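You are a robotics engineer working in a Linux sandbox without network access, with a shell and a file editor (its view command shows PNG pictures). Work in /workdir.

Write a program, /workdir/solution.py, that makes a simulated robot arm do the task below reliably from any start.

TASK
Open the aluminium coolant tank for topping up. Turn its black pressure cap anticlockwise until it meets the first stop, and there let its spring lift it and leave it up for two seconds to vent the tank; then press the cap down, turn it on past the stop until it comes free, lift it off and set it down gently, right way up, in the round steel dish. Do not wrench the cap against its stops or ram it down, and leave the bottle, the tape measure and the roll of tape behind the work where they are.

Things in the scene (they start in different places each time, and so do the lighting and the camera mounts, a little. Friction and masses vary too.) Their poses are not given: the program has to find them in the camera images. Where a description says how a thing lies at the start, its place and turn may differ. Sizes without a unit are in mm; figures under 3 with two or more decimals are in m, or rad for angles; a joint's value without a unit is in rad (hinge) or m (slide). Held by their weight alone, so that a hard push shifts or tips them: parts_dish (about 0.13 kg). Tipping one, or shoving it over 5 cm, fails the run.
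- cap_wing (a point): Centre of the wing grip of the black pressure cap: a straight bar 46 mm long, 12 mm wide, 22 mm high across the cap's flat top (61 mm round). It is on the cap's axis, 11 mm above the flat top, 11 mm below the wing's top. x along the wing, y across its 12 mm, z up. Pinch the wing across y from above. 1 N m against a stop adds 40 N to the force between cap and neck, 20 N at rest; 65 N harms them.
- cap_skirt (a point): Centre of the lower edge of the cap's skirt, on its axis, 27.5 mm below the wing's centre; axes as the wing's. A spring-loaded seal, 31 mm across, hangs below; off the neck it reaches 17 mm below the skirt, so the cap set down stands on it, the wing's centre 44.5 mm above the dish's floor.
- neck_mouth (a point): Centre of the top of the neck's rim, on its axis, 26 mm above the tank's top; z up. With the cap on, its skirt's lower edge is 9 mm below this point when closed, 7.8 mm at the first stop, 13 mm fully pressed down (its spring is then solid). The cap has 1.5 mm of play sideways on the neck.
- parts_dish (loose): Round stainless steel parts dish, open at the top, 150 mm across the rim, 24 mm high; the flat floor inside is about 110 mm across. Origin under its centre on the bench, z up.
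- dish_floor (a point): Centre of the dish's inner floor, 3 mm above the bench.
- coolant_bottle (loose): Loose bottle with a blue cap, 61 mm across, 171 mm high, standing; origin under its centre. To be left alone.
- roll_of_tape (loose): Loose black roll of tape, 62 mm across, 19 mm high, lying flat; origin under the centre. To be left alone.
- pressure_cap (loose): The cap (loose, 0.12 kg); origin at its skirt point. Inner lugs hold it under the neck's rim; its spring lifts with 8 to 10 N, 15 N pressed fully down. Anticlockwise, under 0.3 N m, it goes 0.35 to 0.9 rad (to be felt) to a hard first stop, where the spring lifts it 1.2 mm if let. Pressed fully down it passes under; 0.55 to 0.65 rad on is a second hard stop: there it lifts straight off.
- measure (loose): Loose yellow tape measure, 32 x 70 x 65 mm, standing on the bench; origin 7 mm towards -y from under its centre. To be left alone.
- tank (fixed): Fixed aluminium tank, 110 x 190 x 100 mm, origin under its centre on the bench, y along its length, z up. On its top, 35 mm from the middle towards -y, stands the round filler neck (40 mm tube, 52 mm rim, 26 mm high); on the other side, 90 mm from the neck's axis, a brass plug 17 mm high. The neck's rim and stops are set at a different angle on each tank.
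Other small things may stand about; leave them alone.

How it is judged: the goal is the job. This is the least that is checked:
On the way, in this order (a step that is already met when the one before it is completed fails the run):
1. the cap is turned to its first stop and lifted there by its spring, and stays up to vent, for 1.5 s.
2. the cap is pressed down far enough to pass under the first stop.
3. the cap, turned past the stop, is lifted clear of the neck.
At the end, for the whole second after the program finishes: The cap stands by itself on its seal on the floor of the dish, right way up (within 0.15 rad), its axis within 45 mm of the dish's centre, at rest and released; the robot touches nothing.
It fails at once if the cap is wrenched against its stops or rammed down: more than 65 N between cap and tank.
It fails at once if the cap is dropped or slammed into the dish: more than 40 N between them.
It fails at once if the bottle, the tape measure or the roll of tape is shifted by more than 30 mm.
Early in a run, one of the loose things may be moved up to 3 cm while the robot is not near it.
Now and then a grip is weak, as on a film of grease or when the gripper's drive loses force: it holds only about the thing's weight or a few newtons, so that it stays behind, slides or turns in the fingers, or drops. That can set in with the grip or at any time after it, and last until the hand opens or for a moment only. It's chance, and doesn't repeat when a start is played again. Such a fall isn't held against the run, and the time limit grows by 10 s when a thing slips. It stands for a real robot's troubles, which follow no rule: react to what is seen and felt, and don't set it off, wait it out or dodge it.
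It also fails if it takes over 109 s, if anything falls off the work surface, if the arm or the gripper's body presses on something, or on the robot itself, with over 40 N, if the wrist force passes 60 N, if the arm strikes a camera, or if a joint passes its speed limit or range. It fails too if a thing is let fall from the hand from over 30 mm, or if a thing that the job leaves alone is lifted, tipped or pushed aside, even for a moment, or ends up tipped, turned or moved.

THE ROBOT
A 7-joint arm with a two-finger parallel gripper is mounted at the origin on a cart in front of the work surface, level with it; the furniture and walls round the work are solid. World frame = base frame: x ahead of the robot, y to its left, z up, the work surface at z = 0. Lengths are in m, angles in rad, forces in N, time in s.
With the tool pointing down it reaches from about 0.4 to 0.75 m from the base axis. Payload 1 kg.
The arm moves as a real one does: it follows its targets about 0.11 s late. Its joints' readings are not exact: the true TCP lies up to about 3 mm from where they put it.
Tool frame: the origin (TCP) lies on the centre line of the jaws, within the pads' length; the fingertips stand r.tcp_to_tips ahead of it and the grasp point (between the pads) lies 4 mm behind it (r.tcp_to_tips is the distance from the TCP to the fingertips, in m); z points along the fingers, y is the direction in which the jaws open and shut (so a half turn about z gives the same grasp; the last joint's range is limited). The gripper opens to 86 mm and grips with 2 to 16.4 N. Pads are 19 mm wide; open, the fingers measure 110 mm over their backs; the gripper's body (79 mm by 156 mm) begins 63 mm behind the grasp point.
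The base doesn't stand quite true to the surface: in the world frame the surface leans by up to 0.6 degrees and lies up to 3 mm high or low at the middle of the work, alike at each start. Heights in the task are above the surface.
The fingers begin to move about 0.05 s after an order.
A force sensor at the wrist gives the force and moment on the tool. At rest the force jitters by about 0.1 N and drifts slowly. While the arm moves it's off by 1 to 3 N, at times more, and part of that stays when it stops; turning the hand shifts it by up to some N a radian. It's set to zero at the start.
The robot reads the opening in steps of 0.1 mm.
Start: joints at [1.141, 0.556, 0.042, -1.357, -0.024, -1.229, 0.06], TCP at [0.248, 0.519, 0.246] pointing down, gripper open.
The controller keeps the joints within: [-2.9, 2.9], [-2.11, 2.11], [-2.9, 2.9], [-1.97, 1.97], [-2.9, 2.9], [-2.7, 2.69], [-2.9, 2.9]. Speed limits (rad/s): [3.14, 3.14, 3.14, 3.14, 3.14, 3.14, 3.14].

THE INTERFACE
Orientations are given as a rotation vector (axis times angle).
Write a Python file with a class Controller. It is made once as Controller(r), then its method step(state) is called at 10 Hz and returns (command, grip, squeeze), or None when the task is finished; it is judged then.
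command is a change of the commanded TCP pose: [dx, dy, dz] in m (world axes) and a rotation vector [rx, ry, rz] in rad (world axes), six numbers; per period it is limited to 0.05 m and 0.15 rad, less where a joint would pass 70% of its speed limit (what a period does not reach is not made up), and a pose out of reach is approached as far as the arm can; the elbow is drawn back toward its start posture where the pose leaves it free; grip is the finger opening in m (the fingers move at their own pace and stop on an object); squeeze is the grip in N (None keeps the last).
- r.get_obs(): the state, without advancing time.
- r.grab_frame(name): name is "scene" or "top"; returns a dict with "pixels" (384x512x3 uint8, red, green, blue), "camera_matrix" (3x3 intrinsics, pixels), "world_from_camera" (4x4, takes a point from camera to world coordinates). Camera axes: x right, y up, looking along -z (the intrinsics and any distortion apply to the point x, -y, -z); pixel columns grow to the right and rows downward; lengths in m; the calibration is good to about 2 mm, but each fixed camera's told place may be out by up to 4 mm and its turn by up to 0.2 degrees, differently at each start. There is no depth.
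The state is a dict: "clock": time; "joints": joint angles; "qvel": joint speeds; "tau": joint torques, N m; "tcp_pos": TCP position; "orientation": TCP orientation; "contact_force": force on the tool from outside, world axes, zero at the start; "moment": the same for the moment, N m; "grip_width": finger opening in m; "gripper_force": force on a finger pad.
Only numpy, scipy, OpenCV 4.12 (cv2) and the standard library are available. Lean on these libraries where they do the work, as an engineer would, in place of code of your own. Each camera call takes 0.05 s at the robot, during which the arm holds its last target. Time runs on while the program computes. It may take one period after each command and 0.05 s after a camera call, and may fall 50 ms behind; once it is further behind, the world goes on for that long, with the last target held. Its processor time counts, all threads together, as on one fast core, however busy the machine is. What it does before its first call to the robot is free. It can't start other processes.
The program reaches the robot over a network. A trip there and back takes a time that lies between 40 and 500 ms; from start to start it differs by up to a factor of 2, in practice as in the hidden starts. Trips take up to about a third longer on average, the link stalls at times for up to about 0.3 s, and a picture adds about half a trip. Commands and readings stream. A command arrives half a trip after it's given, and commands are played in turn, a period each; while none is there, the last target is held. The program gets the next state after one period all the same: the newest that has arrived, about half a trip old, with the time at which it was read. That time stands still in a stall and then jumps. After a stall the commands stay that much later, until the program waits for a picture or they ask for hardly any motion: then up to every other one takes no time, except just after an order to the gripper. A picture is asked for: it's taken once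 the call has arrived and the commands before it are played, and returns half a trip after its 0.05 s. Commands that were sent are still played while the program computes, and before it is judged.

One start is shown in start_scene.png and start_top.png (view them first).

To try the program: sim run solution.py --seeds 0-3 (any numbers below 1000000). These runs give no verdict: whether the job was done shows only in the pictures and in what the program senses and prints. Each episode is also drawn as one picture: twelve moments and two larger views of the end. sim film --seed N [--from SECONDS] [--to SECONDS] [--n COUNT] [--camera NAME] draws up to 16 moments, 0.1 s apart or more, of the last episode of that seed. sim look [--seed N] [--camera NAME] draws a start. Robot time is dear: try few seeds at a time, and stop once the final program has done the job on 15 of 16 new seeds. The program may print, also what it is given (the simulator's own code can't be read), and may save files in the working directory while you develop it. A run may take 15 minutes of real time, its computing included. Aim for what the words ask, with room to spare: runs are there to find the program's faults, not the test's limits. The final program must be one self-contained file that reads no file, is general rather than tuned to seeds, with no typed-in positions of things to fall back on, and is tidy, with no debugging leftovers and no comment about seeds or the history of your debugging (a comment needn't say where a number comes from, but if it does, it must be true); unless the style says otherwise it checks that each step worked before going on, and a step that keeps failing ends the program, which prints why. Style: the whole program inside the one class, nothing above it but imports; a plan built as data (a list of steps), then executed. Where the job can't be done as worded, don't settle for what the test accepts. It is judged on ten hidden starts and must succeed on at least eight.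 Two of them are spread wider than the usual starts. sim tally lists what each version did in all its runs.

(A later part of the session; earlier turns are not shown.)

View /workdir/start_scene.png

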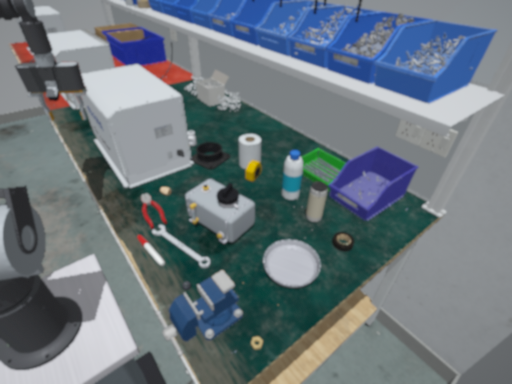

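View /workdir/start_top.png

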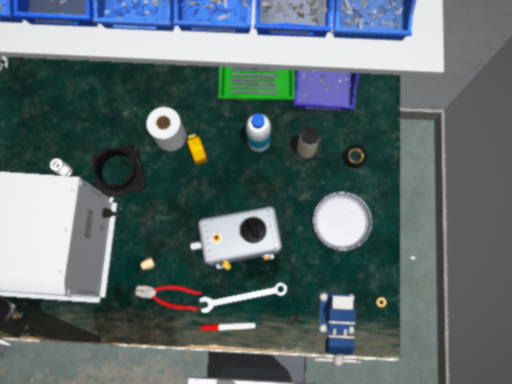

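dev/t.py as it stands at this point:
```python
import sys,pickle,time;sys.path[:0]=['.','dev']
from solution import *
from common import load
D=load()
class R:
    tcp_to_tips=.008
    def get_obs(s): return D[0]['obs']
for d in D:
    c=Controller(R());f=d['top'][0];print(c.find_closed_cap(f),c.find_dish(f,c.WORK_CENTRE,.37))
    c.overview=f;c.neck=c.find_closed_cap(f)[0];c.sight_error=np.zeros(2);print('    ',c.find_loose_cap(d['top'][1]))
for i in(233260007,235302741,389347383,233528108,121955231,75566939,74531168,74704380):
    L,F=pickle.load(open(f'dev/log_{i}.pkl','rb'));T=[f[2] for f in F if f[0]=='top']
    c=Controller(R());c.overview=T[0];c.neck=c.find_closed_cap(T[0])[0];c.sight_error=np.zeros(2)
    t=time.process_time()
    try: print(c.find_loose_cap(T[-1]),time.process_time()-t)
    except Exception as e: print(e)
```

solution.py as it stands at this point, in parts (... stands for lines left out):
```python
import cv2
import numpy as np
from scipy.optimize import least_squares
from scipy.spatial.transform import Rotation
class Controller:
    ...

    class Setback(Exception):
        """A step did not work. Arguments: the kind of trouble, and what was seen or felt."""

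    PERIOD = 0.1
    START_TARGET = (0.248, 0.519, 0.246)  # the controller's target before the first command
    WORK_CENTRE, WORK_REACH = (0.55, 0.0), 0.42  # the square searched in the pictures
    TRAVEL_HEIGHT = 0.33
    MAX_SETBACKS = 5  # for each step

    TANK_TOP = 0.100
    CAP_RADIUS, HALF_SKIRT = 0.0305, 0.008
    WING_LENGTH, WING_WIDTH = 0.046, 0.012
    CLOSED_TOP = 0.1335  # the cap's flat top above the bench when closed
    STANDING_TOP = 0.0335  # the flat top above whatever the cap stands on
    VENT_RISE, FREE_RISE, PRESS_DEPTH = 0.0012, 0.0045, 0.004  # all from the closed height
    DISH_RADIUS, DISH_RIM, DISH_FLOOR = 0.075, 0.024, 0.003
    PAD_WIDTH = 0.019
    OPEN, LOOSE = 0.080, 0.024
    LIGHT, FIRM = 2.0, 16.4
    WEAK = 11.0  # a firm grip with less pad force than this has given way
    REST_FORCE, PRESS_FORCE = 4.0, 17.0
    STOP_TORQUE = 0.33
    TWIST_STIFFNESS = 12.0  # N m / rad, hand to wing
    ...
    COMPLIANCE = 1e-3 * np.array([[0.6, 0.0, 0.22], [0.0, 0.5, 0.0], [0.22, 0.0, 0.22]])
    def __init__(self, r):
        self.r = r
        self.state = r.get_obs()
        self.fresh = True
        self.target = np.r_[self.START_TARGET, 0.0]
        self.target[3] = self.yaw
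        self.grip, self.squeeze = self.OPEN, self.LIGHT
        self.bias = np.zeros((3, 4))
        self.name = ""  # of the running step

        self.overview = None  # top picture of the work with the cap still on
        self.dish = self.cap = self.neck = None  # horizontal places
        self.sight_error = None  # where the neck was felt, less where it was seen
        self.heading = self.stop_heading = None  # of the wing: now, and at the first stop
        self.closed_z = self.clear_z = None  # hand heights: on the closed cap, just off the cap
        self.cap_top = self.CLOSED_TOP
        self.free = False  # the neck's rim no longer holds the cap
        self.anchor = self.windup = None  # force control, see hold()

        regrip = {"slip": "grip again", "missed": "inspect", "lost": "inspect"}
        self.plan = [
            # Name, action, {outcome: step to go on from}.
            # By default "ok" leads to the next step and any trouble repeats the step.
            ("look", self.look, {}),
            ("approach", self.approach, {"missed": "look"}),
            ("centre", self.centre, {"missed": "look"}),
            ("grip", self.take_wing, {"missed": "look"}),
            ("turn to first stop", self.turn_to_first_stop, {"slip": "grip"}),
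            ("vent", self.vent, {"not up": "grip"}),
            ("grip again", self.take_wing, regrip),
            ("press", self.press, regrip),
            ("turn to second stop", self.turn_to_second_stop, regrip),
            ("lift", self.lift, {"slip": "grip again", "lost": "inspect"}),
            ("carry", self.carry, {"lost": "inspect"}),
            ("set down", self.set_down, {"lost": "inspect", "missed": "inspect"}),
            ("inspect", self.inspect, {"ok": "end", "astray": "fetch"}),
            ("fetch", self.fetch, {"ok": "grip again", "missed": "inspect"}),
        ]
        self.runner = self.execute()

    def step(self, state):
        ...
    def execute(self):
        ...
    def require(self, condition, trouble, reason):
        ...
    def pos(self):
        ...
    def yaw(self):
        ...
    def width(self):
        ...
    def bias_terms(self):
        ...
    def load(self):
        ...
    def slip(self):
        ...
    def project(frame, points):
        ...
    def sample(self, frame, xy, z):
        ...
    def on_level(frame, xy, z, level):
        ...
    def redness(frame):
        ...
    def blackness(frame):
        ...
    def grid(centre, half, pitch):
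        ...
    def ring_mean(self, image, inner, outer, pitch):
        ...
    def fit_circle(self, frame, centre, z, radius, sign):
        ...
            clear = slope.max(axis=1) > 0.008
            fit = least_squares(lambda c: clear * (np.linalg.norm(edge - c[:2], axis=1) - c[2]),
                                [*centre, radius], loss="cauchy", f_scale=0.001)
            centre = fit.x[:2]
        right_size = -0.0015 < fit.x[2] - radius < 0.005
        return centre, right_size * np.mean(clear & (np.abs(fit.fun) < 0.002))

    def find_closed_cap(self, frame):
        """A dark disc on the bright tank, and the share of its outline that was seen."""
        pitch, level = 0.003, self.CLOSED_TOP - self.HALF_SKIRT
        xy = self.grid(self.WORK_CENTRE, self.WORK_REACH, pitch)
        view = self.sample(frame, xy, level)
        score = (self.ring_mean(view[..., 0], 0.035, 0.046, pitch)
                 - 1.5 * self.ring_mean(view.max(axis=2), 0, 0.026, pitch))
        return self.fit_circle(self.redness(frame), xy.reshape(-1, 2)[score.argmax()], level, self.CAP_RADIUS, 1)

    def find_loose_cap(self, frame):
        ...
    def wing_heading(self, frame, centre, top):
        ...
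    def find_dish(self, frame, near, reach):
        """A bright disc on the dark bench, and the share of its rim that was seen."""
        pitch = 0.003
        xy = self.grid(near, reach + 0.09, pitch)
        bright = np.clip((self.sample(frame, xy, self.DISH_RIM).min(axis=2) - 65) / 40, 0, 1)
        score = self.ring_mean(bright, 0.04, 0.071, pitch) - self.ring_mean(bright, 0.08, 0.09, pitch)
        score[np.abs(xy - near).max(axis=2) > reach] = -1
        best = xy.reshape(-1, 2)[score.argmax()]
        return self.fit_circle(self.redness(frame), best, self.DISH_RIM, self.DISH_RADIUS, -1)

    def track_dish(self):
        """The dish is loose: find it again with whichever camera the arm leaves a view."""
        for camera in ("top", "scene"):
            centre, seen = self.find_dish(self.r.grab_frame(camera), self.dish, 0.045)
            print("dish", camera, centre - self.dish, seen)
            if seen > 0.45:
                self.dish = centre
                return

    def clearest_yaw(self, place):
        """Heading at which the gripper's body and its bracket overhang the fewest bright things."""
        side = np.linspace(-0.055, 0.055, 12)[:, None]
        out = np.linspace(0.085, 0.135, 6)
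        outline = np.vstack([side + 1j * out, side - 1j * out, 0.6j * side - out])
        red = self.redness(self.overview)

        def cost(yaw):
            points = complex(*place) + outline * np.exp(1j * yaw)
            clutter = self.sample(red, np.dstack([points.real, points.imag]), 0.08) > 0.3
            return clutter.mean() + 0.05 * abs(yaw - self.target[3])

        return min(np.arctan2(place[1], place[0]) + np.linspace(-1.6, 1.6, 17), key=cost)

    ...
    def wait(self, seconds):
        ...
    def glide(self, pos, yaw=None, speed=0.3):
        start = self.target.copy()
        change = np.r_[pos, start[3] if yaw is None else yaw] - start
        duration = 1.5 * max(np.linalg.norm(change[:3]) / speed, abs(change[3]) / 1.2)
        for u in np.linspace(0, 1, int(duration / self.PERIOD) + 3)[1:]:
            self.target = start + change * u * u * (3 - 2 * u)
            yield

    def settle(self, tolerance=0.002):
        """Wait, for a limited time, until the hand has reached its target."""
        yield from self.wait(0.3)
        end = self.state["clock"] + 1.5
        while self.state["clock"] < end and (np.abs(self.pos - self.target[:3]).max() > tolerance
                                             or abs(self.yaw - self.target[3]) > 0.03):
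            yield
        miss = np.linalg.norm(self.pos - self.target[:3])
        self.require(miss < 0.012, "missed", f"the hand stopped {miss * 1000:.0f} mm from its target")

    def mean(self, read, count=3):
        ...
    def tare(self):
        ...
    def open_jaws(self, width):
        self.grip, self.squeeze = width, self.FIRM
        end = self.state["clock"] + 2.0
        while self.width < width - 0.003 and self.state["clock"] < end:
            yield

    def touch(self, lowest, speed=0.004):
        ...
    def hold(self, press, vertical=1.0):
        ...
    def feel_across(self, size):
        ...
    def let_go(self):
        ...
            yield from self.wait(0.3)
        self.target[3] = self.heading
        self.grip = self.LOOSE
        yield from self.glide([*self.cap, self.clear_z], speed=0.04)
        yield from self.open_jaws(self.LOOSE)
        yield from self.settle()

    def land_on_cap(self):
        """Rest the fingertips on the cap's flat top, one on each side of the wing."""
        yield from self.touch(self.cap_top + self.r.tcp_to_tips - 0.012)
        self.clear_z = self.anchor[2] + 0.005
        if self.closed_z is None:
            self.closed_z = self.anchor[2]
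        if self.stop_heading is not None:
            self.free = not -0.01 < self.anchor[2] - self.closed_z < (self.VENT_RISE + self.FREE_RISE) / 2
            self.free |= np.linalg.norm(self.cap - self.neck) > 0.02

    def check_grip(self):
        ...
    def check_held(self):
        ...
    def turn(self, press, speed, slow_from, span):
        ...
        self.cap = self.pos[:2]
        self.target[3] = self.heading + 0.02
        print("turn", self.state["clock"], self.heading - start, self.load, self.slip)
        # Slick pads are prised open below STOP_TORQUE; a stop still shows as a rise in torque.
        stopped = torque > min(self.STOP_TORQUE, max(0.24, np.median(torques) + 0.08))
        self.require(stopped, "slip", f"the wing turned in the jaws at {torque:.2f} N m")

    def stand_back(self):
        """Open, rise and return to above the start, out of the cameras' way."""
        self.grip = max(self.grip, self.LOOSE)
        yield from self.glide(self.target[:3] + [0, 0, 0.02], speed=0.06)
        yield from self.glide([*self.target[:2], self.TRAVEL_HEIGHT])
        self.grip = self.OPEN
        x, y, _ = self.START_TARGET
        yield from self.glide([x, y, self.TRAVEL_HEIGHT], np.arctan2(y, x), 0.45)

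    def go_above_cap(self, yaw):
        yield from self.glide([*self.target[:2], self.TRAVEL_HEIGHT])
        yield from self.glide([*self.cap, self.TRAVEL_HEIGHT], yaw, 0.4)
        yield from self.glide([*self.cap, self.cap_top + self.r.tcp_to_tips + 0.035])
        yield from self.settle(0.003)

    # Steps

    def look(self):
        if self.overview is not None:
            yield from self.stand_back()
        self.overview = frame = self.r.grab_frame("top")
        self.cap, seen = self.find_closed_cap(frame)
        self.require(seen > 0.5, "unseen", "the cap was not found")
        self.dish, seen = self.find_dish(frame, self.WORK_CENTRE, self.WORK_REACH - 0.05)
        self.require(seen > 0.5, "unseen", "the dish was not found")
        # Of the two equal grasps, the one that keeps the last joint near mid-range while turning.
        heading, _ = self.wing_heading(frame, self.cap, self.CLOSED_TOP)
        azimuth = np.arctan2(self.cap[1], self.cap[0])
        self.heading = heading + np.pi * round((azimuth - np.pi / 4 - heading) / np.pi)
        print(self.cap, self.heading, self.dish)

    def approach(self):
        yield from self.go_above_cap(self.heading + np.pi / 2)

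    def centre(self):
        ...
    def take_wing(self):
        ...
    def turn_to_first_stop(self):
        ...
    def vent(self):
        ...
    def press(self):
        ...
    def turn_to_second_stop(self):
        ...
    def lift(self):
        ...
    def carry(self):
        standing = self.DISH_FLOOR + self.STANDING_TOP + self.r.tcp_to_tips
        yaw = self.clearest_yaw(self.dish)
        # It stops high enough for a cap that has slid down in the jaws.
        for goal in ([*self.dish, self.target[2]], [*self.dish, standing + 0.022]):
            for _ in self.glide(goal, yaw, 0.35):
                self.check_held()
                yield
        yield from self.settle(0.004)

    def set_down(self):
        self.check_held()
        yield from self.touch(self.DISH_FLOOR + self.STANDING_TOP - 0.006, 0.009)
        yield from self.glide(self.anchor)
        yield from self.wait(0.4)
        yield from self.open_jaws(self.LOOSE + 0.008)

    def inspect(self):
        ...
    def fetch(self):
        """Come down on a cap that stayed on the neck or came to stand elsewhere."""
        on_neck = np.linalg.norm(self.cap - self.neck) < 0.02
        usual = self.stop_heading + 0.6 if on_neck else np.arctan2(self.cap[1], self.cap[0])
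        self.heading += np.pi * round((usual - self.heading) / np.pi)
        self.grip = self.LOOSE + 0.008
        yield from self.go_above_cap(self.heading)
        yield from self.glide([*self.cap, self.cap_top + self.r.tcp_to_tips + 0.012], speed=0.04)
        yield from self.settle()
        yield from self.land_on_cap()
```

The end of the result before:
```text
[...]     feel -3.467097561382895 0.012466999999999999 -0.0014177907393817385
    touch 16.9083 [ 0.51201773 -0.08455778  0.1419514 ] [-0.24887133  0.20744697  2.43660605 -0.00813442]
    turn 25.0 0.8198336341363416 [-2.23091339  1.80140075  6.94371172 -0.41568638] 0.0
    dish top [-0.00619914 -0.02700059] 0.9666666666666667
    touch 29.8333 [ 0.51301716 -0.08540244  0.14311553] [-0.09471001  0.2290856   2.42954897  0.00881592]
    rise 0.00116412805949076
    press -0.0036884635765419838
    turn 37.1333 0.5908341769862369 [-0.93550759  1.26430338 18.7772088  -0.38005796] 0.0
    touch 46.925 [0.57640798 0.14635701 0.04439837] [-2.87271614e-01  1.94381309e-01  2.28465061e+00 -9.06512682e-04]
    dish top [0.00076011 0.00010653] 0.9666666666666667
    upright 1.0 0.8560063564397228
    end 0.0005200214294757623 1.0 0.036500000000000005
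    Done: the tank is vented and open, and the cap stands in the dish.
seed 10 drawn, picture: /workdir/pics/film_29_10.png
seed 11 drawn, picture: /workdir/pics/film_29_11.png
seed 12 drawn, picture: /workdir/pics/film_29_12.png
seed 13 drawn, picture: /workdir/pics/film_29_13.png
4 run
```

```bash
cd /workdir; python3 - <<'E'
import re
s=open('solution.py').read()
def rep(a,b):
    global s
    assert s.count(a)==1,(a,s.count(a))
    s=s.replace(a,b)
def between(a,b,new):
    global s
    i=s.index(a);j=s.index(b,i) if b else len(s)
    s=s[:i]+new+s[j:]
s=re.sub(r'\n *print\(("(dish|touch|feel|turn|rise|press|end|upright)"|self\.cap).*','',s)
rep("    TRAVEL_HEIGHT = 0.33\n","    TRAVEL_HEIGHT = 0.33  # the empty hand passes over everything on the bench\n    CARRY_HEIGHT = 0.235  # the cap passes over the bottle\n")
rep("    def find_closed_cap",'''    def best_circle(self, frame, xy, score, z, radius, sign):
        """Try the highest peaks of a score map until one has the right outline."""
        fits = []
        while len(fits) < 4 and not (fits and fits[-1][1] > 0.6):
            peak = xy.reshape(-1, 2)[score.argmax()]
            fits.append(self.fit_circle(frame, peak, z, radius, sign))
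            score = np.where(np.linalg.norm(xy - peak, axis=2) < radius, -np.inf, score)
        return max(fits, key=lambda fit: fit[1])

    def find_closed_cap''')
rep("self.fit_circle(self.redness(frame), xy.reshape(-1, 2)[score.argmax()], level, self.CAP_RADIUS, 1)","self.best_circle(self.redness(frame), xy, score, level, self.CAP_RADIUS, 1)")
between("        score[np.abs(xy - near)","    def track_dish",'''        inner = np.s_[margin:-margin, margin:-margin]
        return self.best_circle(self.redness(frame), xy[inner], score[inner], self.DISH_RIM, self.DISH_RADIUS, -1)

''')
rep('''        pitch = 0.003
        xy = self.grid(near, reach + 0.09, pitch)''','''        pitch, margin = 0.003, 30
        xy = self.grid(near, reach + margin * pitch, pitch)''')
rep("            if seen > 0.45:","            if seen > 0.45 and np.linalg.norm(centre - self.dish) < 0.06:")
rep('''        red = self.redness(self.overview)

''','''
''')
rep('''            clutter = self.sample(red, np.dstack([points.real, points.imag]), 0.08) > 0.3
            return clutter.mean() +''','''            clutter = self.sample(self.clutter, np.dstack([points.real, points.imag]), 0.08)
            return clutter.mean() +''')
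rep("    def clearest_yaw",'''    def map_clutter(self, frame):
        """The frame with ones for whatever stands out from the bench, other than the dish."""
        mask = (self.redness(frame)["pixels"] > 0.3).astype(np.float32)
        angles = np.linspace(0, 2 * np.pi, 24)
        rim = [*self.dish, self.DISH_RIM] + 1.1 * self.DISH_RADIUS * np.c_[np.cos(angles), np.sin(angles), 0 * angles]
        cv2.fillConvexPoly(mask, self.project(frame, rim).round().astype(np.int32), 0)
        return dict(frame, pixels=mask)

    def clearest_yaw''')
rep("overhang the fewest bright things","overhang the least clutter")
rep("        self.overview = None  # top picture of the work with the cap still on","        self.overview = self.clutter = None  # top picture with the cap still on, and its clutter")
rep('''"the dish was not found")
''','''"the dish was not found")
        self.clutter = self.map_clutter(frame)
''')
between("    def glide","    def settle",'''    def ease(self, distance, turn, speed):
        """The share of a smooth move that is done at each period."""
        duration = 1.5 * max(distance / speed, abs(turn) / 1.2)
        u = np.linspace(0, 1, int(duration / self.PERIOD) + 3)[1:]
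        return u * u * (3 - 2 * u)

    def glide(self, pos, yaw=None, speed=0.3):
        start = self.target.copy()
        change = np.r_[pos, start[3] if yaw is None else yaw] - start
        for share in self.ease(np.linalg.norm(change[:3]), change[3], speed):
            self.target = start + share * change
            yield

    def travel(self, xy, yaw):
        """Rise, then swing round the base: a straight line could pass too close to it."""
        yield from self.glide([*self.target[:2], self.TRAVEL_HEIGHT])
        start, start_yaw = complex(*self.target[:2]), self.target[3]
        for share in self.ease(abs(complex(*xy) - start), yaw - start_yaw, 0.4):
            point = start * (complex(*xy) / start) ** share
            self.target = np.array([point.real, point.imag, self.TRAVEL_HEIGHT, start_yaw + share * (yaw - start_yaw)])
            yield

''')
rep('''        while self.width < width - 0.003 and self.state["clock"] < end:
            yield
''','''        while self.width < width - 0.003:
            self.require(self.state["clock"] < end, "stuck", "the jaws do not open")
            yield
''')
between("    def touch","    def hold",'''    def touch(self, lowest, speed):
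        """Go down until something is felt twice running; that place becomes the anchor for hold()."""
        yield from self.tare()
        felt = []
        while len(felt) < 2:
            self.require(self.pos[2] > lowest, "missed", "felt nothing at the expected height")
            if self.fresh and not felt:
                self.target[2] -= speed * self.PERIOD
            yield
            if self.fresh:
                felt = felt + [self.pos] if self.load[2] > 1.5 else []
        self.anchor, self.windup = felt[0], np.zeros(3)

''')
rep('''    def land_on_cap(self):''','''    def land_on_cap(self, speed=0.004):''')
rep("self.r.tcp_to_tips - 0.012)","self.r.tcp_to_tips - 0.012, speed)")
between("    def stand_back","    # Steps",'''    def stand_back(self):
        """Let go and return to above the start, out of the cameras' way."""
        self.grip = max(self.grip, self.LOOSE)
        yield from self.glide([*self.target[:2], min(self.target[2] + 0.02, self.TRAVEL_HEIGHT)], speed=0.06)
        x, y, _ = self.START_TARGET
        yield from self.travel((x, y), np.arctan2(y, x))

    def go_above_cap(self, yaw, opening):
        self.grip = opening
        yield from self.travel(self.cap, yaw)
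        yield from self.glide([*self.cap, self.cap_top + self.r.tcp_to_tips + 0.033])
        yield from self.settle(0.003)

''')
rep("self.go_above_cap(self.heading + np.pi / 2)","self.go_above_cap(self.heading + np.pi / 2, self.OPEN)")
rep("for goal in ([*self.dish, self.target[2]],","for goal in ([*self.dish, self.CARRY_HEIGHT],")
rep('''        yield from self.wait(0.4)
        yield from self.open_jaws(self.LOOSE + 0.008)''','''        yield from self.wait(0.4)
        self.require(self.load[2] > 0.5, "airborne", "the dish does not bear the cap yet")
        yield from self.open_jaws(self.LOOSE + 0.008)''')
between("        self.grip = self.LOOSE + 0.008\n        yield from self.go_above",None,'''        yield from self.go_above_cap(self.heading, self.LOOSE + 0.008)
        yield from self.land_on_cap(0.008)
        excess = self.anchor[2] - self.r.tcp_to_tips - self.cap_top
        self.require(excess < 0.016, "missed", f"the hand met something {excess * 1000:.0f} mm too high")
''')
open('solution.py','w').write(s)
E
sed -i 's/c.overview=f;/c.overview=f;c.dish=c.find_dish(f,c.WORK_CENTRE,.37)[0];c.clutter=c.map_clutter(f);print(c.clearest_yaw(c.dish));/; s/c.overview=T\[0\];/c.overview=T[0];c.dish=c.find_dish(T[0],c.WORK_CENTRE,.37)[0];/' dev/t.py; python3 dev/t.py | cut -c1-140|head -12; awk 'length>120' solution.py; cat solution.py
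```

```text
(array([ 0.56958231, -0.09435559]), np.float64(0.85)) (array([0.578977, 0.234637]), np.float64(1.0))
0.9850337753620154
     (array([ 0.5679904 , -0.09327721]), 0.138, np.float64(0.7333333333333333))
(array([0.58021445, 0.15036721]), np.float64(0.7333333333333333)) (array([ 0.53057194, -0.10822742]), np.float64(1.0))
1.1987780023823584
     (array([0.57851438, 0.14835497]), 0.138, np.float64(0.85))
(array([0.51692513, 0.12971996]), np.float64(0.9166666666666666)) (array([ 0.51895699, -0.10922182]), np.float64(0.9833333333333333))
1.1925633482322295
     (array([0.51603211, 0.12724264]), 0.138, np.float64(0.95))
(array([ 0.56052446, -0.20148091]), np.float64(1.0)) (array([0.54612375, 0.23471585]), np.float64(1.0))
1.2059166812895117
     (array([ 0.56006248, -0.20108158]), 0.138, np.float64(1.0))
import cv2
import numpy as np
from scipy.optimize import least_squares
from scipy.spatial.transform import Rotation


class Controller:
    """Vents the coolant tank, takes its pressure cap off and stands it in the dish.

    The job is the list of steps made in __init__. A step is a generator that yields once a
    control period. It checks its own result and raises Setback if that is wrong; the plan
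    says where to go on from there.
    """

    class Setback(Exception):
        """A step did not work. Arguments: the kind of trouble, and what was seen or felt."""

    PERIOD = 0.1
    START_TARGET = (0.248, 0.519, 0.246)  # the controller's target before the first command
    WORK_CENTRE, WORK_REACH = (0.55, 0.0), 0.42  # the square searched in the pictures
    TRAVEL_HEIGHT = 0.33  # the empty hand passes over everything on the bench
    CARRY_HEIGHT = 0.235  # the cap passes over the bottle
    MAX_SETBACKS = 5  # for each step

    TANK_TOP = 0.100
    CAP_RADIUS, HALF_SKIRT = 0.0305, 0.008
    WING_LENGTH, WING_WIDTH = 0.046, 0.012
    CLOSED_TOP = 0.1335  # the cap's flat top above the bench when closed
    STANDING_TOP = 0.0335  # the flat top above whatever the cap stands on
    VENT_RISE, FREE_RISE, PRESS_DEPTH = 0.0012, 0.0045, 0.004  # all from the closed height
    DISH_RADIUS, DISH_RIM, DISH_FLOOR = 0.075, 0.024, 0.003

    PAD_WIDTH = 0.019
    OPEN, LOOSE = 0.080, 0.024
    LIGHT, FIRM = 2.0, 16.4
    WEAK = 11.0  # a firm grip with less pad force than this has given way
    REST_FORCE, PRESS_FORCE = 4.0, 17.0
    STOP_TORQUE = 0.33
    TWIST_STIFFNESS = 12.0  # N m / rad, hand to wing
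    # Rough yield of the arm in m/N: outward, sideways, up.
    COMPLIANCE = 1e-3 * np.array([[0.6, 0.0, 0.22], [0.0, 0.5, 0.0], [0.22, 0.0, 0.22]])

    def __init__(self, r):
        self.r = r
        self.state = r.get_obs()
        self.fresh = True
        self.target = np.r_[self.START_TARGET, 0.0]
        self.target[3] = self.yaw
        self.grip, self.squeeze = self.OPEN, self.LIGHT
        self.bias = np.zeros((3, 4))
        self.name = ""  # of the running step

        self.overview = self.clutter = None  # top picture with the cap still on, and its clutter
        self.dish = self.cap = self.neck = None  # horizontal places
        self.sight_error = None  # where the neck was felt, less where it was seen
        self.heading = self.stop_heading = None  # of the wing: now, and at the first stop
        self.closed_z = self.clear_z = None  # hand heights: on the closed cap, just off the cap
        self.cap_top = self.CLOSED_TOP
        self.free = False  # the neck's rim no longer holds the cap
        self.anchor = self.windup = None  # force control, see hold()

        regrip = {"slip": "grip again", "missed": "inspect", "lost": "inspect"}
        self.plan = [
            # Name, action, {outcome: step to go on from}.
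            # By default "ok" leads to the next step and any trouble repeats the step.
            ("look", self.look, {}),
            ("approach", self.approach, {"missed": "look"}),
            ("centre", self.centre, {"missed": "look"}),
            ("grip", self.take_wing, {"missed": "look"}),
            ("turn to first stop", self.turn_to_first_stop, {"slip": "grip"}),
            ("vent", self.vent, {"not up": "grip"}),
            ("grip again", self.take_wing, regrip),
            ("press", self.press, regrip),
            ("turn to second stop", self.turn_to_second_stop, regrip),
            ("lift", self.lift, {"slip": "grip again", "lost": "inspect"}),
            ("carry", self.carry, {"lost": "inspect"}),
            ("set down", self.set_down, {"lost": "inspect", "missed": "inspect"}),
            ("inspect", self.inspect, {"ok": "end", "astray": "fetch"}),
            ("fetch", self.fetch, {"ok": "grip again", "missed": "inspect"}),
        ]
        self.runner = self.execute()

    def step(self, state):
        self.fresh = state["clock"] > self.state["clock"]
        self.state = state
        before = self.target.copy()
        if next(self.runner, "finished") == "finished":
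            return None
        change = self.target - before
        return np.r_[change[:3], 0.0, 0.0, change[3]], self.grip, self.squeeze

    def execute(self):
        names = [name for name, _, _ in self.plan] + ["end"]
        setbacks = dict.fromkeys(names, 0)
        index = 0
        while names[index] != "end":
            self.name, action, routes = self.plan[index]
            try:
                yield from action()
                following = routes.get("ok", names[index + 1])
            except self.Setback as setback:
                trouble, reason = setback.args
                print(f"{self.state['clock']:.1f} s, {self.name}: {reason}")
                setbacks[self.name] += 1
                if setbacks[self.name] >= self.MAX_SETBACKS:
                    print(f"Giving up: '{self.name}' keeps failing: {reason}.")
                    yield from self.stand_back()
                    return
                following = routes.get(trouble, self.name)
            index = names.index(following)
        print("Done: the tank is vented and open, and the cap stands in the dish.")

    def require(self, condition, trouble, reason):
        if not condition:
            raise self.Setback(trouble, reason)

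    # Readings

    @property
    def pos(self):
        return np.array(self.state["tcp_pos"])

    @property
    def yaw(self):
        """Heading of the tool's x axis, unwrapped to lie near the commanded one."""
        x = Rotation.from_rotvec(self.state["orientation"]).as_matrix()[:, 0]
        return self.target[3] + np.angle(complex(x[0], x[1]) * np.exp(-1j * self.target[3]))

    @property
    def width(self):
        return self.state["grip_width"]

    @property
    def bias_terms(self):
        return np.array([1.0, np.cos(self.yaw), np.sin(self.yaw)])

    @property
    def load(self):
        """Force and moment about z, less the sensor's offset, part of which turns with the hand."""
        return np.r_[self.state["contact_force"], self.state["moment"][2]] - self.bias_terms @ self.bias

    @property
    def slip(self):
        """How far the wing has turned between the pads, from how far it has prised them open."""
        return max(self.width - self.WING_WIDTH - 0.0002, 0.0) / self.PAD_WIDTH

    # Pictures

    @staticmethod
    def project(frame, points):
        t = np.linalg.inv(frame["world_from_camera"])
        uvw = ((points @ t[:3, :3].T + t[:3, 3]) * [1, -1, -1]) @ frame["camera_matrix"].T
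        return (uvw[..., :2] / uvw[..., 2:]).astype(np.float32)

    def sample(self, frame, xy, z):
        """The picture's values at an array of points on the level z."""
        uv = self.project(frame, np.dstack([xy, np.full(xy.shape[:2], z)]))
        return cv2.remap(frame["pixels"], uv, None, cv2.INTER_CUBIC).astype(np.float32)

    @staticmethod
    def on_level(frame, xy, z, level):
        """Where the camera's ray through a point at height z meets another level."""
        eye = frame["world_from_camera"][:3, 3]
        return eye[:2] + (xy - eye[:2]) * (eye[2] - level) / (eye[2] - z)

    @staticmethod
    def redness(frame):
        """The frame with its red channel alone, in which metal stands out from the bench."""
        return dict(frame, pixels=frame["pixels"][..., 0].astype(np.float32) / 255)

    @staticmethod
    def blackness(frame):
        """The frame with, for pixels, how much each looks like the cap: dark, yet not bench green."""
        rgb = frame["pixels"].astype(np.float32)
        green = (rgb[..., 1] - rgb[..., 0]) / (rgb[..., 1] + rgb[..., 0] + 10)
        black = np.clip((155 - rgb.max(axis=2)) / 75, 0, 1) * np.clip((0.22 - np.abs(green)) / 0.16, 0, 1)
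        return dict(frame, pixels=black)

    @staticmethod
    def grid(centre, half, pitch):
        g = np.arange(-round(half / pitch), round(half / pitch) + 1) * pitch
        return np.dstack(np.meshgrid(g, g, indexing="ij")) + centre

    def ring_mean(self, image, inner, outer, pitch):
        radius = np.linalg.norm(self.grid(0, outer, pitch), axis=2)
        kernel = ((radius >= inner) & (radius <= outer)).astype(np.float32)
        return cv2.filter2D(image, -1, kernel / kernel.sum())

    def fit_circle(self, frame, centre, z, radius, sign):
        """Centre of a round outline in a one-channel frame, brighter outside (sign 1) or inside
        (sign -1), and the share of the outline that was seen."""
        angles = np.linspace(0, 2 * np.pi, 60, endpoint=False)
        rays = np.c_[np.cos(angles), np.sin(angles)]
        radii = radius + np.arange(-0.008, 0.008, 0.0005)
        for _ in range(2):
            profiles = self.sample(frame, centre + rays[:, None] * radii[:, None], z)
            slope = sign * np.gradient(cv2.GaussianBlur(profiles, (7, 1), 1.5), axis=1)
            edge = centre + rays * radii[slope.argmax(axis=1), None]
            clear = slope.max(axis=1) > 0.008
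            fit = least_squares(lambda c: clear * (np.linalg.norm(edge - c[:2], axis=1) - c[2]),
                                [*centre, radius], loss="cauchy", f_scale=0.001)
            centre = fit.x[:2]
        right_size = -0.0015 < fit.x[2] - radius < 0.005
        return centre, right_size * np.mean(clear & (np.abs(fit.fun) < 0.002))

    def best_circle(self, frame, xy, score, z, radius, sign):
        """Try the highest peaks of a score map until one has the right outline."""
        fits = []
        while len(fits) < 4 and not (fits and fits[-1][1] > 0.6):
            peak = xy.reshape(-1, 2)[score.argmax()]
            fits.append(self.fit_circle(frame, peak, z, radius, sign))
            score = np.where(np.linalg.norm(xy - peak, axis=2) < radius, -np.inf, score)
        return max(fits, key=lambda fit: fit[1])

    def find_closed_cap(self, frame):
        """A dark disc on the bright tank, and the share of its outline that was seen."""
        pitch, level = 0.003, self.CLOSED_TOP - self.HALF_SKIRT
        xy = self.grid(self.WORK_CENTRE, self.WORK_REACH, pitch)
        view = self.sample(frame, xy, level)
        score = (self.ring_mean(view[..., 0], 0.035, 0.046, pitch)
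                 - 1.5 * self.ring_mean(view.max(axis=2), 0, 0.026, pitch))
        return self.best_circle(self.redness(frame), xy, score, level, self.CAP_RADIUS, 1)

    def find_loose_cap(self, frame):
        """A black disc on the neck, or where none was at first: its place, the height of its
        top, and the share of its outline that is round."""
        pitch, high = 0.003, self.CLOSED_TOP - self.HALF_SKIRT
        xy = self.grid(self.WORK_CENTRE, self.WORK_REACH, pitch)
        neck, black = self.neck - self.sight_error, self.blackness(frame)
        old = self.sample(self.blackness(self.overview), xy, high) * (np.linalg.norm(xy - neck, axis=2) > 0.04)
        score = self.ring_mean(self.sample(black, xy, high) - 0.7 * old, 0, 0.028, pitch)
        self.require(score.max() > 0.5, "unseen", "the cap is nowhere to be seen")
        cap = xy.reshape(-1, 2)[score.argmax()]
        low = self.DISH_FLOOR + self.STANDING_TOP
        in_dish = np.linalg.norm(self.on_level(frame, cap, high, low) - self.dish) < 0.06
        path = np.linspace(neck, cap, 20)
        path = path[np.linalg.norm(path - neck, axis=1) > 0.036]
        if len(path) == 0:
            top = self.CLOSED_TOP + self.FREE_RISE
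        elif not in_dish and self.sample(self.redness(self.overview), path[None], high).min() > 0.3:
            top = self.TANK_TOP + self.STANDING_TOP  # metal all the way from the neck
        else:
            top = low
        level = top - self.HALF_SKIRT
        cap, seen = self.fit_circle(black, self.on_level(frame, cap, high, level), level, self.CAP_RADIUS, -1)
        return cap, top, seen

    def wing_heading(self, frame, centre, top):
        """Direction of the wing's edges and how well they agree (0 to 1), by the structure tensor."""
        xy = self.grid(centre, 0.032, 0.001)
        shade = np.log(self.sample(frame, xy, top + 0.011).mean(axis=2) + 10)
        gx, gy = np.gradient(cv2.GaussianBlur(shade, (0, 0), 1))
        weight = np.clip((0.020 - np.linalg.norm(xy - centre, axis=2)) / 0.005, 0, 1)
        slope = gx + 1j * gy
        slope -= np.average(slope, weights=weight)
        tensor = np.sum(weight * slope ** 2)
        return np.angle(-tensor) / 2, abs(tensor) / np.sum(weight * np.abs(slope) ** 2)

    def find_dish(self, frame, near, reach):
        """A bright disc on the dark bench, and the share of its rim that was seen."""
        pitch, margin = 0.003, 30
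        xy = self.grid(near, reach + margin * pitch, pitch)
        bright = np.clip((self.sample(frame, xy, self.DISH_RIM).min(axis=2) - 65) / 40, 0, 1)
        score = self.ring_mean(bright, 0.04, 0.071, pitch) - self.ring_mean(bright, 0.08, 0.09, pitch)
        inner = np.s_[margin:-margin, margin:-margin]
        return self.best_circle(self.redness(frame), xy[inner], score[inner], self.DISH_RIM, self.DISH_RADIUS, -1)

    def track_dish(self):
        """The dish is loose: find it again with whichever camera the arm leaves a view."""
        for camera in ("top", "scene"):
            centre, seen = self.find_dish(self.r.grab_frame(camera), self.dish, 0.045)
            if seen > 0.45 and np.linalg.norm(centre - self.dish) < 0.06:
                self.dish = centre
                return

    def map_clutter(self, frame):
        """The frame with ones for whatever stands out from the bench, other than the dish."""
        mask = (self.redness(frame)["pixels"] > 0.3).astype(np.float32)
        angles = np.linspace(0, 2 * np.pi, 24)
        rim = [*self.dish, self.DISH_RIM] + 1.1 * self.DISH_RADIUS * np.c_[np.cos(angles), np.sin(angles), 0 * angles]
        cv2.fillConvexPoly(mask, self.project(frame, rim).round().astype(np.int32), 0)
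        return dict(frame, pixels=mask)

    def clearest_yaw(self, place):
        """Heading at which the gripper's body and its bracket overhang the least clutter."""
        side = np.linspace(-0.055, 0.055, 12)[:, None]
        out = np.linspace(0.085, 0.135, 6)
        outline = np.vstack([side + 1j * out, side - 1j * out, 0.6j * side - out])
< truncated lines 301-307 >
..., place[0]) + np.linspace(-1.6, 1.6, 17), key=cost)

    # Motion

    def wait(self, seconds):
        end = self.state["clock"] + seconds
        while self.state["clock"] < end - 0.03:
            yield

    def ease(self, distance, turn, speed):
        """The share of a smooth move that is done at each period."""
        duration = 1.5 * max(distance / speed, abs(turn) / 1.2)
        u = np.linspace(0, 1, int(duration / self.PERIOD) + 3)[1:]
        return u * u * (3 - 2 * u)

    def glide(self, pos, yaw=None, speed=0.3):
        start = self.target.copy()
        change = np.r_[pos, start[3] if yaw is None else yaw] - start
        for share in self.ease(np.linalg.norm(change[:3]), change[3], speed):
            self.target = start + share * change
            yield

    def travel(self, xy, yaw):
        """Rise, then swing round the base: a straight line could pass too close to it."""
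        yield from self.glide([*self.target[:2], self.TRAVEL_HEIGHT])
        start, start_yaw = complex(*self.target[:2]), self.target[3]
        for share in self.ease(abs(complex(*xy) - start), yaw - start_yaw, 0.4):
            point = start * (complex(*xy) / start) ** share
            self.target = np.array([point.real, point.imag, self.TRAVEL_HEIGHT, start_yaw + share * (yaw - start_yaw)])
            yield

    def settle(self, tolerance=0.002):
        """Wait, for a limited time, until the hand has reached its target."""
        yield from self.wait(0.3)
        end = self.state["clock"] + 1.5
        while self.state["clock"] < end and (np.abs(self.pos - self.target[:3]).max() > tolerance
                                             or abs(self.yaw - self.target[3]) > 0.03):
            yield
        miss = np.linalg.norm(self.pos - self.target[:3])
        self.require(miss < 0.012, "missed", f"the hand stopped {miss * 1000:.0f} mm from its target")

    def mean(self, read, count=3):
        values = []
        while len(values) < count:
            yield
            if self.fresh:
                values.append(read())
        return np.mean(values, axis=0)

    def tare(self):
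        self.bias[0] += yield from self.mean(lambda: self.load)

    def open_jaws(self, width):
        self.grip, self.squeeze = width, self.FIRM
        end = self.state["clock"] + 2.0
        while self.width < width - 0.003:
            self.require(self.state["clock"] < end, "stuck", "the jaws do not open")
            yield

    def touch(self, lowest, speed):
        """Go down until something is felt twice running; that place becomes the anchor for hold()."""
        yield from self.tare()
        felt = []
        while len(felt) < 2:
            self.require(self.pos[2] > lowest, "missed", "felt nothing at the expected height")
            if self.fresh and not felt:
                self.target[2] -= speed * self.PERIOD
            yield
            if self.fresh:
                felt = felt + [self.pos] if self.load[2] > 1.5 else []
        self.anchor, self.windup = felt[0], np.zeros(3)

    def hold(self, press, vertical=1.0):
        """One period of force control about the anchor: press down, and give way sideways."""
        turn = Rotation.from_euler("z", np.arctan2(self.anchor[1], self.anchor[0])).as_matrix()
        wanted = np.array([0.0, 0.0, press])
        error = (self.load[:3] - wanted) * [1, 1, vertical]
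        error -= np.clip(error, -0.7, 0.7)
        self.windup = np.clip(self.windup + 0.08 * error * self.fresh, -12, 12)
        self.target[:3] = self.anchor + turn @ self.COMPLIANCE @ turn.T @ (0.3 * error + self.windup - wanted)

    def feel_across(self, size):
        """Close lightly until a pad meets the wing; the opening left shows how far off centre it is."""
        yield from self.tare()
        self.grip, self.squeeze = 0.0, self.LIGHT
        end = self.state["clock"] + 2.0
        while self.state["gripper_force"] < 0.5 and self.state["clock"] < end:
            yield
        yield from self.wait(0.5)
        axis = np.array([-np.sin(self.yaw), np.cos(self.yaw)])
        push, width, at = yield from self.mean(lambda: [self.load[:2] @ axis, self.width, self.pos[:2] @ axis])
        self.require(-0.004 < width - size < 0.032, "missed", f"felt {width * 1000:.0f} mm across the wing")
        self.cap = self.cap + axis * (at + np.sign(push) * max(width - size, 0) / 2 - self.cap @ axis)

    def let_go(self):
        """Open round the wing, line up with it and take the fingertips off the cap."""
        if self.pos[2] > self.clear_z:
            yield from self.glide([*self.cap, self.clear_z], speed=0.03)
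            yield from self.wait(0.3)
        self.target[3] = self.heading
        self.grip = self.LOOSE
        yield from self.glide([*self.cap, self.clear_z], speed=0.04)
        yield from self.open_jaws(self.LOOSE)
        yield from self.settle()

    def land_on_cap(self, speed=0.004):
        """Rest the fingertips on the cap's flat top, one on each side of the wing."""
        yield from self.touch(self.cap_top + self.r.tcp_to_tips - 0.012, speed)
        self.clear_z = self.anchor[2] + 0.005
        if self.closed_z is None:
            self.closed_z = self.anchor[2]
        if self.stop_heading is not None:
            self.free = not -0.01 < self.anchor[2] - self.closed_z < (self.VENT_RISE + self.FREE_RISE) / 2
            self.free |= np.linalg.norm(self.cap - self.neck) > 0.02

    def check_grip(self):
        force = self.state["gripper_force"]
        self.require(force > self.WEAK, "slip", f"the grip has weakened to {force:.0f} N")

    def check_held(self):
        self.require(self.width > self.WING_WIDTH - 0.004, "lost", "the cap has slipped out of the jaws")

    def turn(self, press, speed, slow_from, span):
        """Turn anticlockwise until the cap meets a stop, which must come within the span."""
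        start, torques = self.heading, []
        while True:
            torque = -self.load[3]
            torques.append(torque)
            self.heading = max(start, self.yaw - self.slip - max(torque, 0) / self.TWIST_STIFFNESS)
            if torque > self.STOP_TORQUE or self.slip > 0.07:
                break
            self.require(self.heading < start + span, "slip", "no stop was felt")
            careful = self.target[3] > slow_from or torque > 0.25
            self.target[3] += (0.08 if careful else speed) * self.PERIOD * self.fresh
            self.hold(press)
            yield
        self.cap = self.pos[:2]
        self.target[3] = self.heading + 0.02
        # Slick pads are prised open below STOP_TORQUE; a stop still shows as a rise in torque.
        stopped = torque > min(self.STOP_TORQUE, max(0.24, np.median(torques) + 0.08))
        self.require(stopped, "slip", f"the wing turned in the jaws at {torque:.2f} N m")

    def stand_back(self):
        """Let go and return to above the start, out of the cameras' way."""
        self.grip = max(self.grip, self.LOOSE)
        yield from self.glide([*self.target[:2], min(self.target[2] + 0.02, self.TRAVEL_HEIGHT)], speed=0.06)
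        x, y, _ = self.START_TARGET
        yield from self.travel((x, y), np.arctan2(y, x))

    def go_above_cap(self, yaw, opening):
        self.grip = opening
        yield from self.travel(self.cap, yaw)
        yield from self.glide([*self.cap, self.cap_top + self.r.tcp_to_tips + 0.033])
        yield from self.settle(0.003)

    # Steps

    def look(self):
        if self.overview is not None:
            yield from self.stand_back()
        self.overview = frame = self.r.grab_frame("top")
        self.cap, seen = self.find_closed_cap(frame)
        self.require(seen > 0.5, "unseen", "the cap was not found")
        self.dish, seen = self.find_dish(frame, self.WORK_CENTRE, self.WORK_REACH - 0.05)
        self.require(seen > 0.5, "unseen", "the dish was not found")
        self.clutter = self.map_clutter(frame)
        # Of the two equal grasps, the one that keeps the last joint near mid-range while turning.
        heading, _ = self.wing_heading(frame, self.cap, self.CLOSED_TOP)
        azimuth = np.arctan2(self.cap[1], self.cap[0])
        self.heading = heading + np.pi * round((azimuth - np.pi / 4 - heading) / np.pi)

    def approach(self):
        yield from self.go_above_cap(self.heading + np.pi / 2, self.OPEN)

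    def centre(self):
        """Find the cap's axis by touch, along the wing and then across it."""
        seen_at = self.cap
        level = self.CLOSED_TOP + self.r.tcp_to_tips + 0.009
        yield from self.glide([*self.cap, level], speed=0.06)
        yield from self.settle()
        yield from self.feel_across(self.WING_LENGTH)
        yield from self.open_jaws(self.OPEN)
        # This swing covers the headings used for turning the cap, so it calibrates the sensor.
        terms, loads = [], []
        for motion in (self.wait(0.4), self.glide([*self.cap, level], self.heading), self.settle()):
            for _ in motion:
                terms.append(self.bias_terms)
                loads.append(self.load)
                yield
        self.bias += np.linalg.lstsq(np.array(terms), np.array(loads), rcond=None)[0]
        yield from self.feel_across(self.WING_WIDTH)
        self.neck, self.sight_error = self.cap, self.cap - seen_at
        self.grip = self.LOOSE
        yield from self.glide([*self.cap, level - 0.002], speed=0.03)
        yield from self.open_jaws(self.LOOSE)
        yield from self.settle(0.0015)
        yield from self.land_on_cap()

    def take_wing(self):
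        """Pinch the wing firmly, first letting go of an earlier grip."""
        if self.grip == 0.0:
            yield from self.let_go()
            yield from self.land_on_cap()
        self.grip, self.squeeze = 0.0, self.FIRM
        closed_at = None
        end = self.state["clock"] + 2.0
        while self.state["clock"] < end:
            if closed_at is None and self.width < self.WING_WIDTH + 0.002:
                closed_at = self.state["clock"]
                end = closed_at + 0.4
            self.hold(self.REST_FORCE)
            yield
        self.require(abs(self.width - self.WING_WIDTH) < 0.006, "missed",
                     f"the jaws closed to {self.width * 1000:.0f} mm")
        self.check_grip()

    def turn_to_first_stop(self):
        yield from self.turn(self.REST_FORCE, 0.14, np.inf, 1.15)

    def vent(self):
        """Leave the cap to its spring for two seconds, then feel that it has come up."""
        yield from self.let_go()
        end = self.state["clock"] + 2.0
        yield from self.wait(1.0)
        self.track_dish()
        yield from self.wait(end - self.state["clock"])
        yield from self.land_on_cap()
        rise = self.anchor[2] - self.closed_z
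        self.require(rise > self.VENT_RISE / 2, "not up", f"the cap rose only {rise * 1000:.1f} mm")
        self.stop_heading = self.heading

    def press(self):
        """Push the cap down until its spring is solid."""
        if self.free:
            return
        start, solid = self.anchor[2], self.closed_z - self.PRESS_DEPTH
        for u in np.linspace(0, 1, 16):
            self.anchor[2] = start + u * (solid - start)
            self.hold(np.interp(u, [0, 0.2, 1], [self.REST_FORCE, 10, 15]), vertical=0.0)
            yield
        end = self.state["clock"] + 4.0
        while self.load[2] < (11 if self.pos[2] < solid + 0.0007 else self.PRESS_FORCE - 1):
            self.require(self.state["clock"] < end, "slip", "the cap does not go fully down")
            self.hold(self.PRESS_FORCE)
            yield
        self.windup[2] = 0.0  # it was spent on joint friction, which gives way once the hand turns

    def turn_to_second_stop(self):
        if self.free:
            return
        self.clear_z = self.closed_z + self.FREE_RISE + 0.005
        yield from self.turn(self.PRESS_FORCE, 0.2, self.stop_heading + 0.5, 1.0)
        turned = self.heading - self.stop_heading
        self.require(turned > 0.47, "slip", f"the cap is held up {turned:.2f} rad past the first stop")

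    def lift(self):
        """Draw the cap straight up, slowly until its lugs are past the rim."""
        self.anchor = self.pos
        start = self.anchor[2]
        pressed = 0.0 if self.free else 1.0
        while (risen := self.anchor[2] - start) < 0.036:
            self.check_held()
            if risen < 0.024:  # it can still be put back for a new grip
                self.check_grip()
            self.require(self.load[2] > -8, "slip", "the cap is caught under the rim")
            self.anchor[2] += (0.0007 if risen < 0.018 else 0.002) * self.fresh
            self.hold(pressed * np.interp(risen, [0, 0.002, 0.009], [self.PRESS_FORCE, 12, 0]), vertical=0.0)
            yield
        yield from self.glide([*self.target[:2], self.closed_z + 0.05], speed=0.15)
        yield from self.settle(0.006)
        self.check_held()

    def carry(self):
        standing = self.DISH_FLOOR + self.STANDING_TOP + self.r.tcp_to_tips
        yaw = self.clearest_yaw(self.dish)
        # It stops high enough for a cap that has slid down in the jaws.
        for goal in ([*self.dish, self.CARRY_HEIGHT], [*self.dish, standing + 0.022]):
            for _ in self.glide(goal, yaw, 0.35):
                self.check_held()
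                yield
        yield from self.settle(0.004)

    def set_down(self):
        self.check_held()
        yield from self.touch(self.DISH_FLOOR + self.STANDING_TOP - 0.006, 0.009)
        yield from self.glide(self.anchor)
        yield from self.wait(0.4)
        self.require(self.load[2] > 0.5, "airborne", "the dish does not bear the cap yet")
        yield from self.open_jaws(self.LOOSE + 0.008)

    def inspect(self):
        """See from above where the cap is; the job is done if it stands well inside the dish."""
        yield from self.stand_back()
        self.track_dish()
        frame = self.r.grab_frame("top")
        cap, self.cap_top, seen = self.find_loose_cap(frame)
        self.heading, straight = self.wing_heading(frame, cap, self.cap_top)
        self.require(seen > 0.55 and straight > 0.7, "tipped", "the cap has fallen over and cannot be gripped")
        self.cap = cap + self.sight_error
        off = np.linalg.norm(cap - self.dish)
        self.require(off < 0.03, "astray", f"the cap stands {off * 1000:.0f} mm from the dish's centre")

    def fetch(self):
        """Come down on a cap that stayed on the neck or came to stand elsewhere."""
        on_neck = np.linalg.norm(self.cap - self.neck) < 0.02
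        usual = self.stop_heading + 0.6 if on_neck else np.arctan2(self.cap[1], self.cap[0])
        self.heading += np.pi * round((usual - self.heading) / np.pi)
        yield from self.go_above_cap(self.heading, self.LOOSE + 0.008)
        yield from self.land_on_cap(0.008)
        excess = self.anchor[2] - self.r.tcp_to_tips - self.cap_top
        self.require(excess < 0.016, "missed", f"the hand met something {excess * 1000:.0f} mm too high")
```

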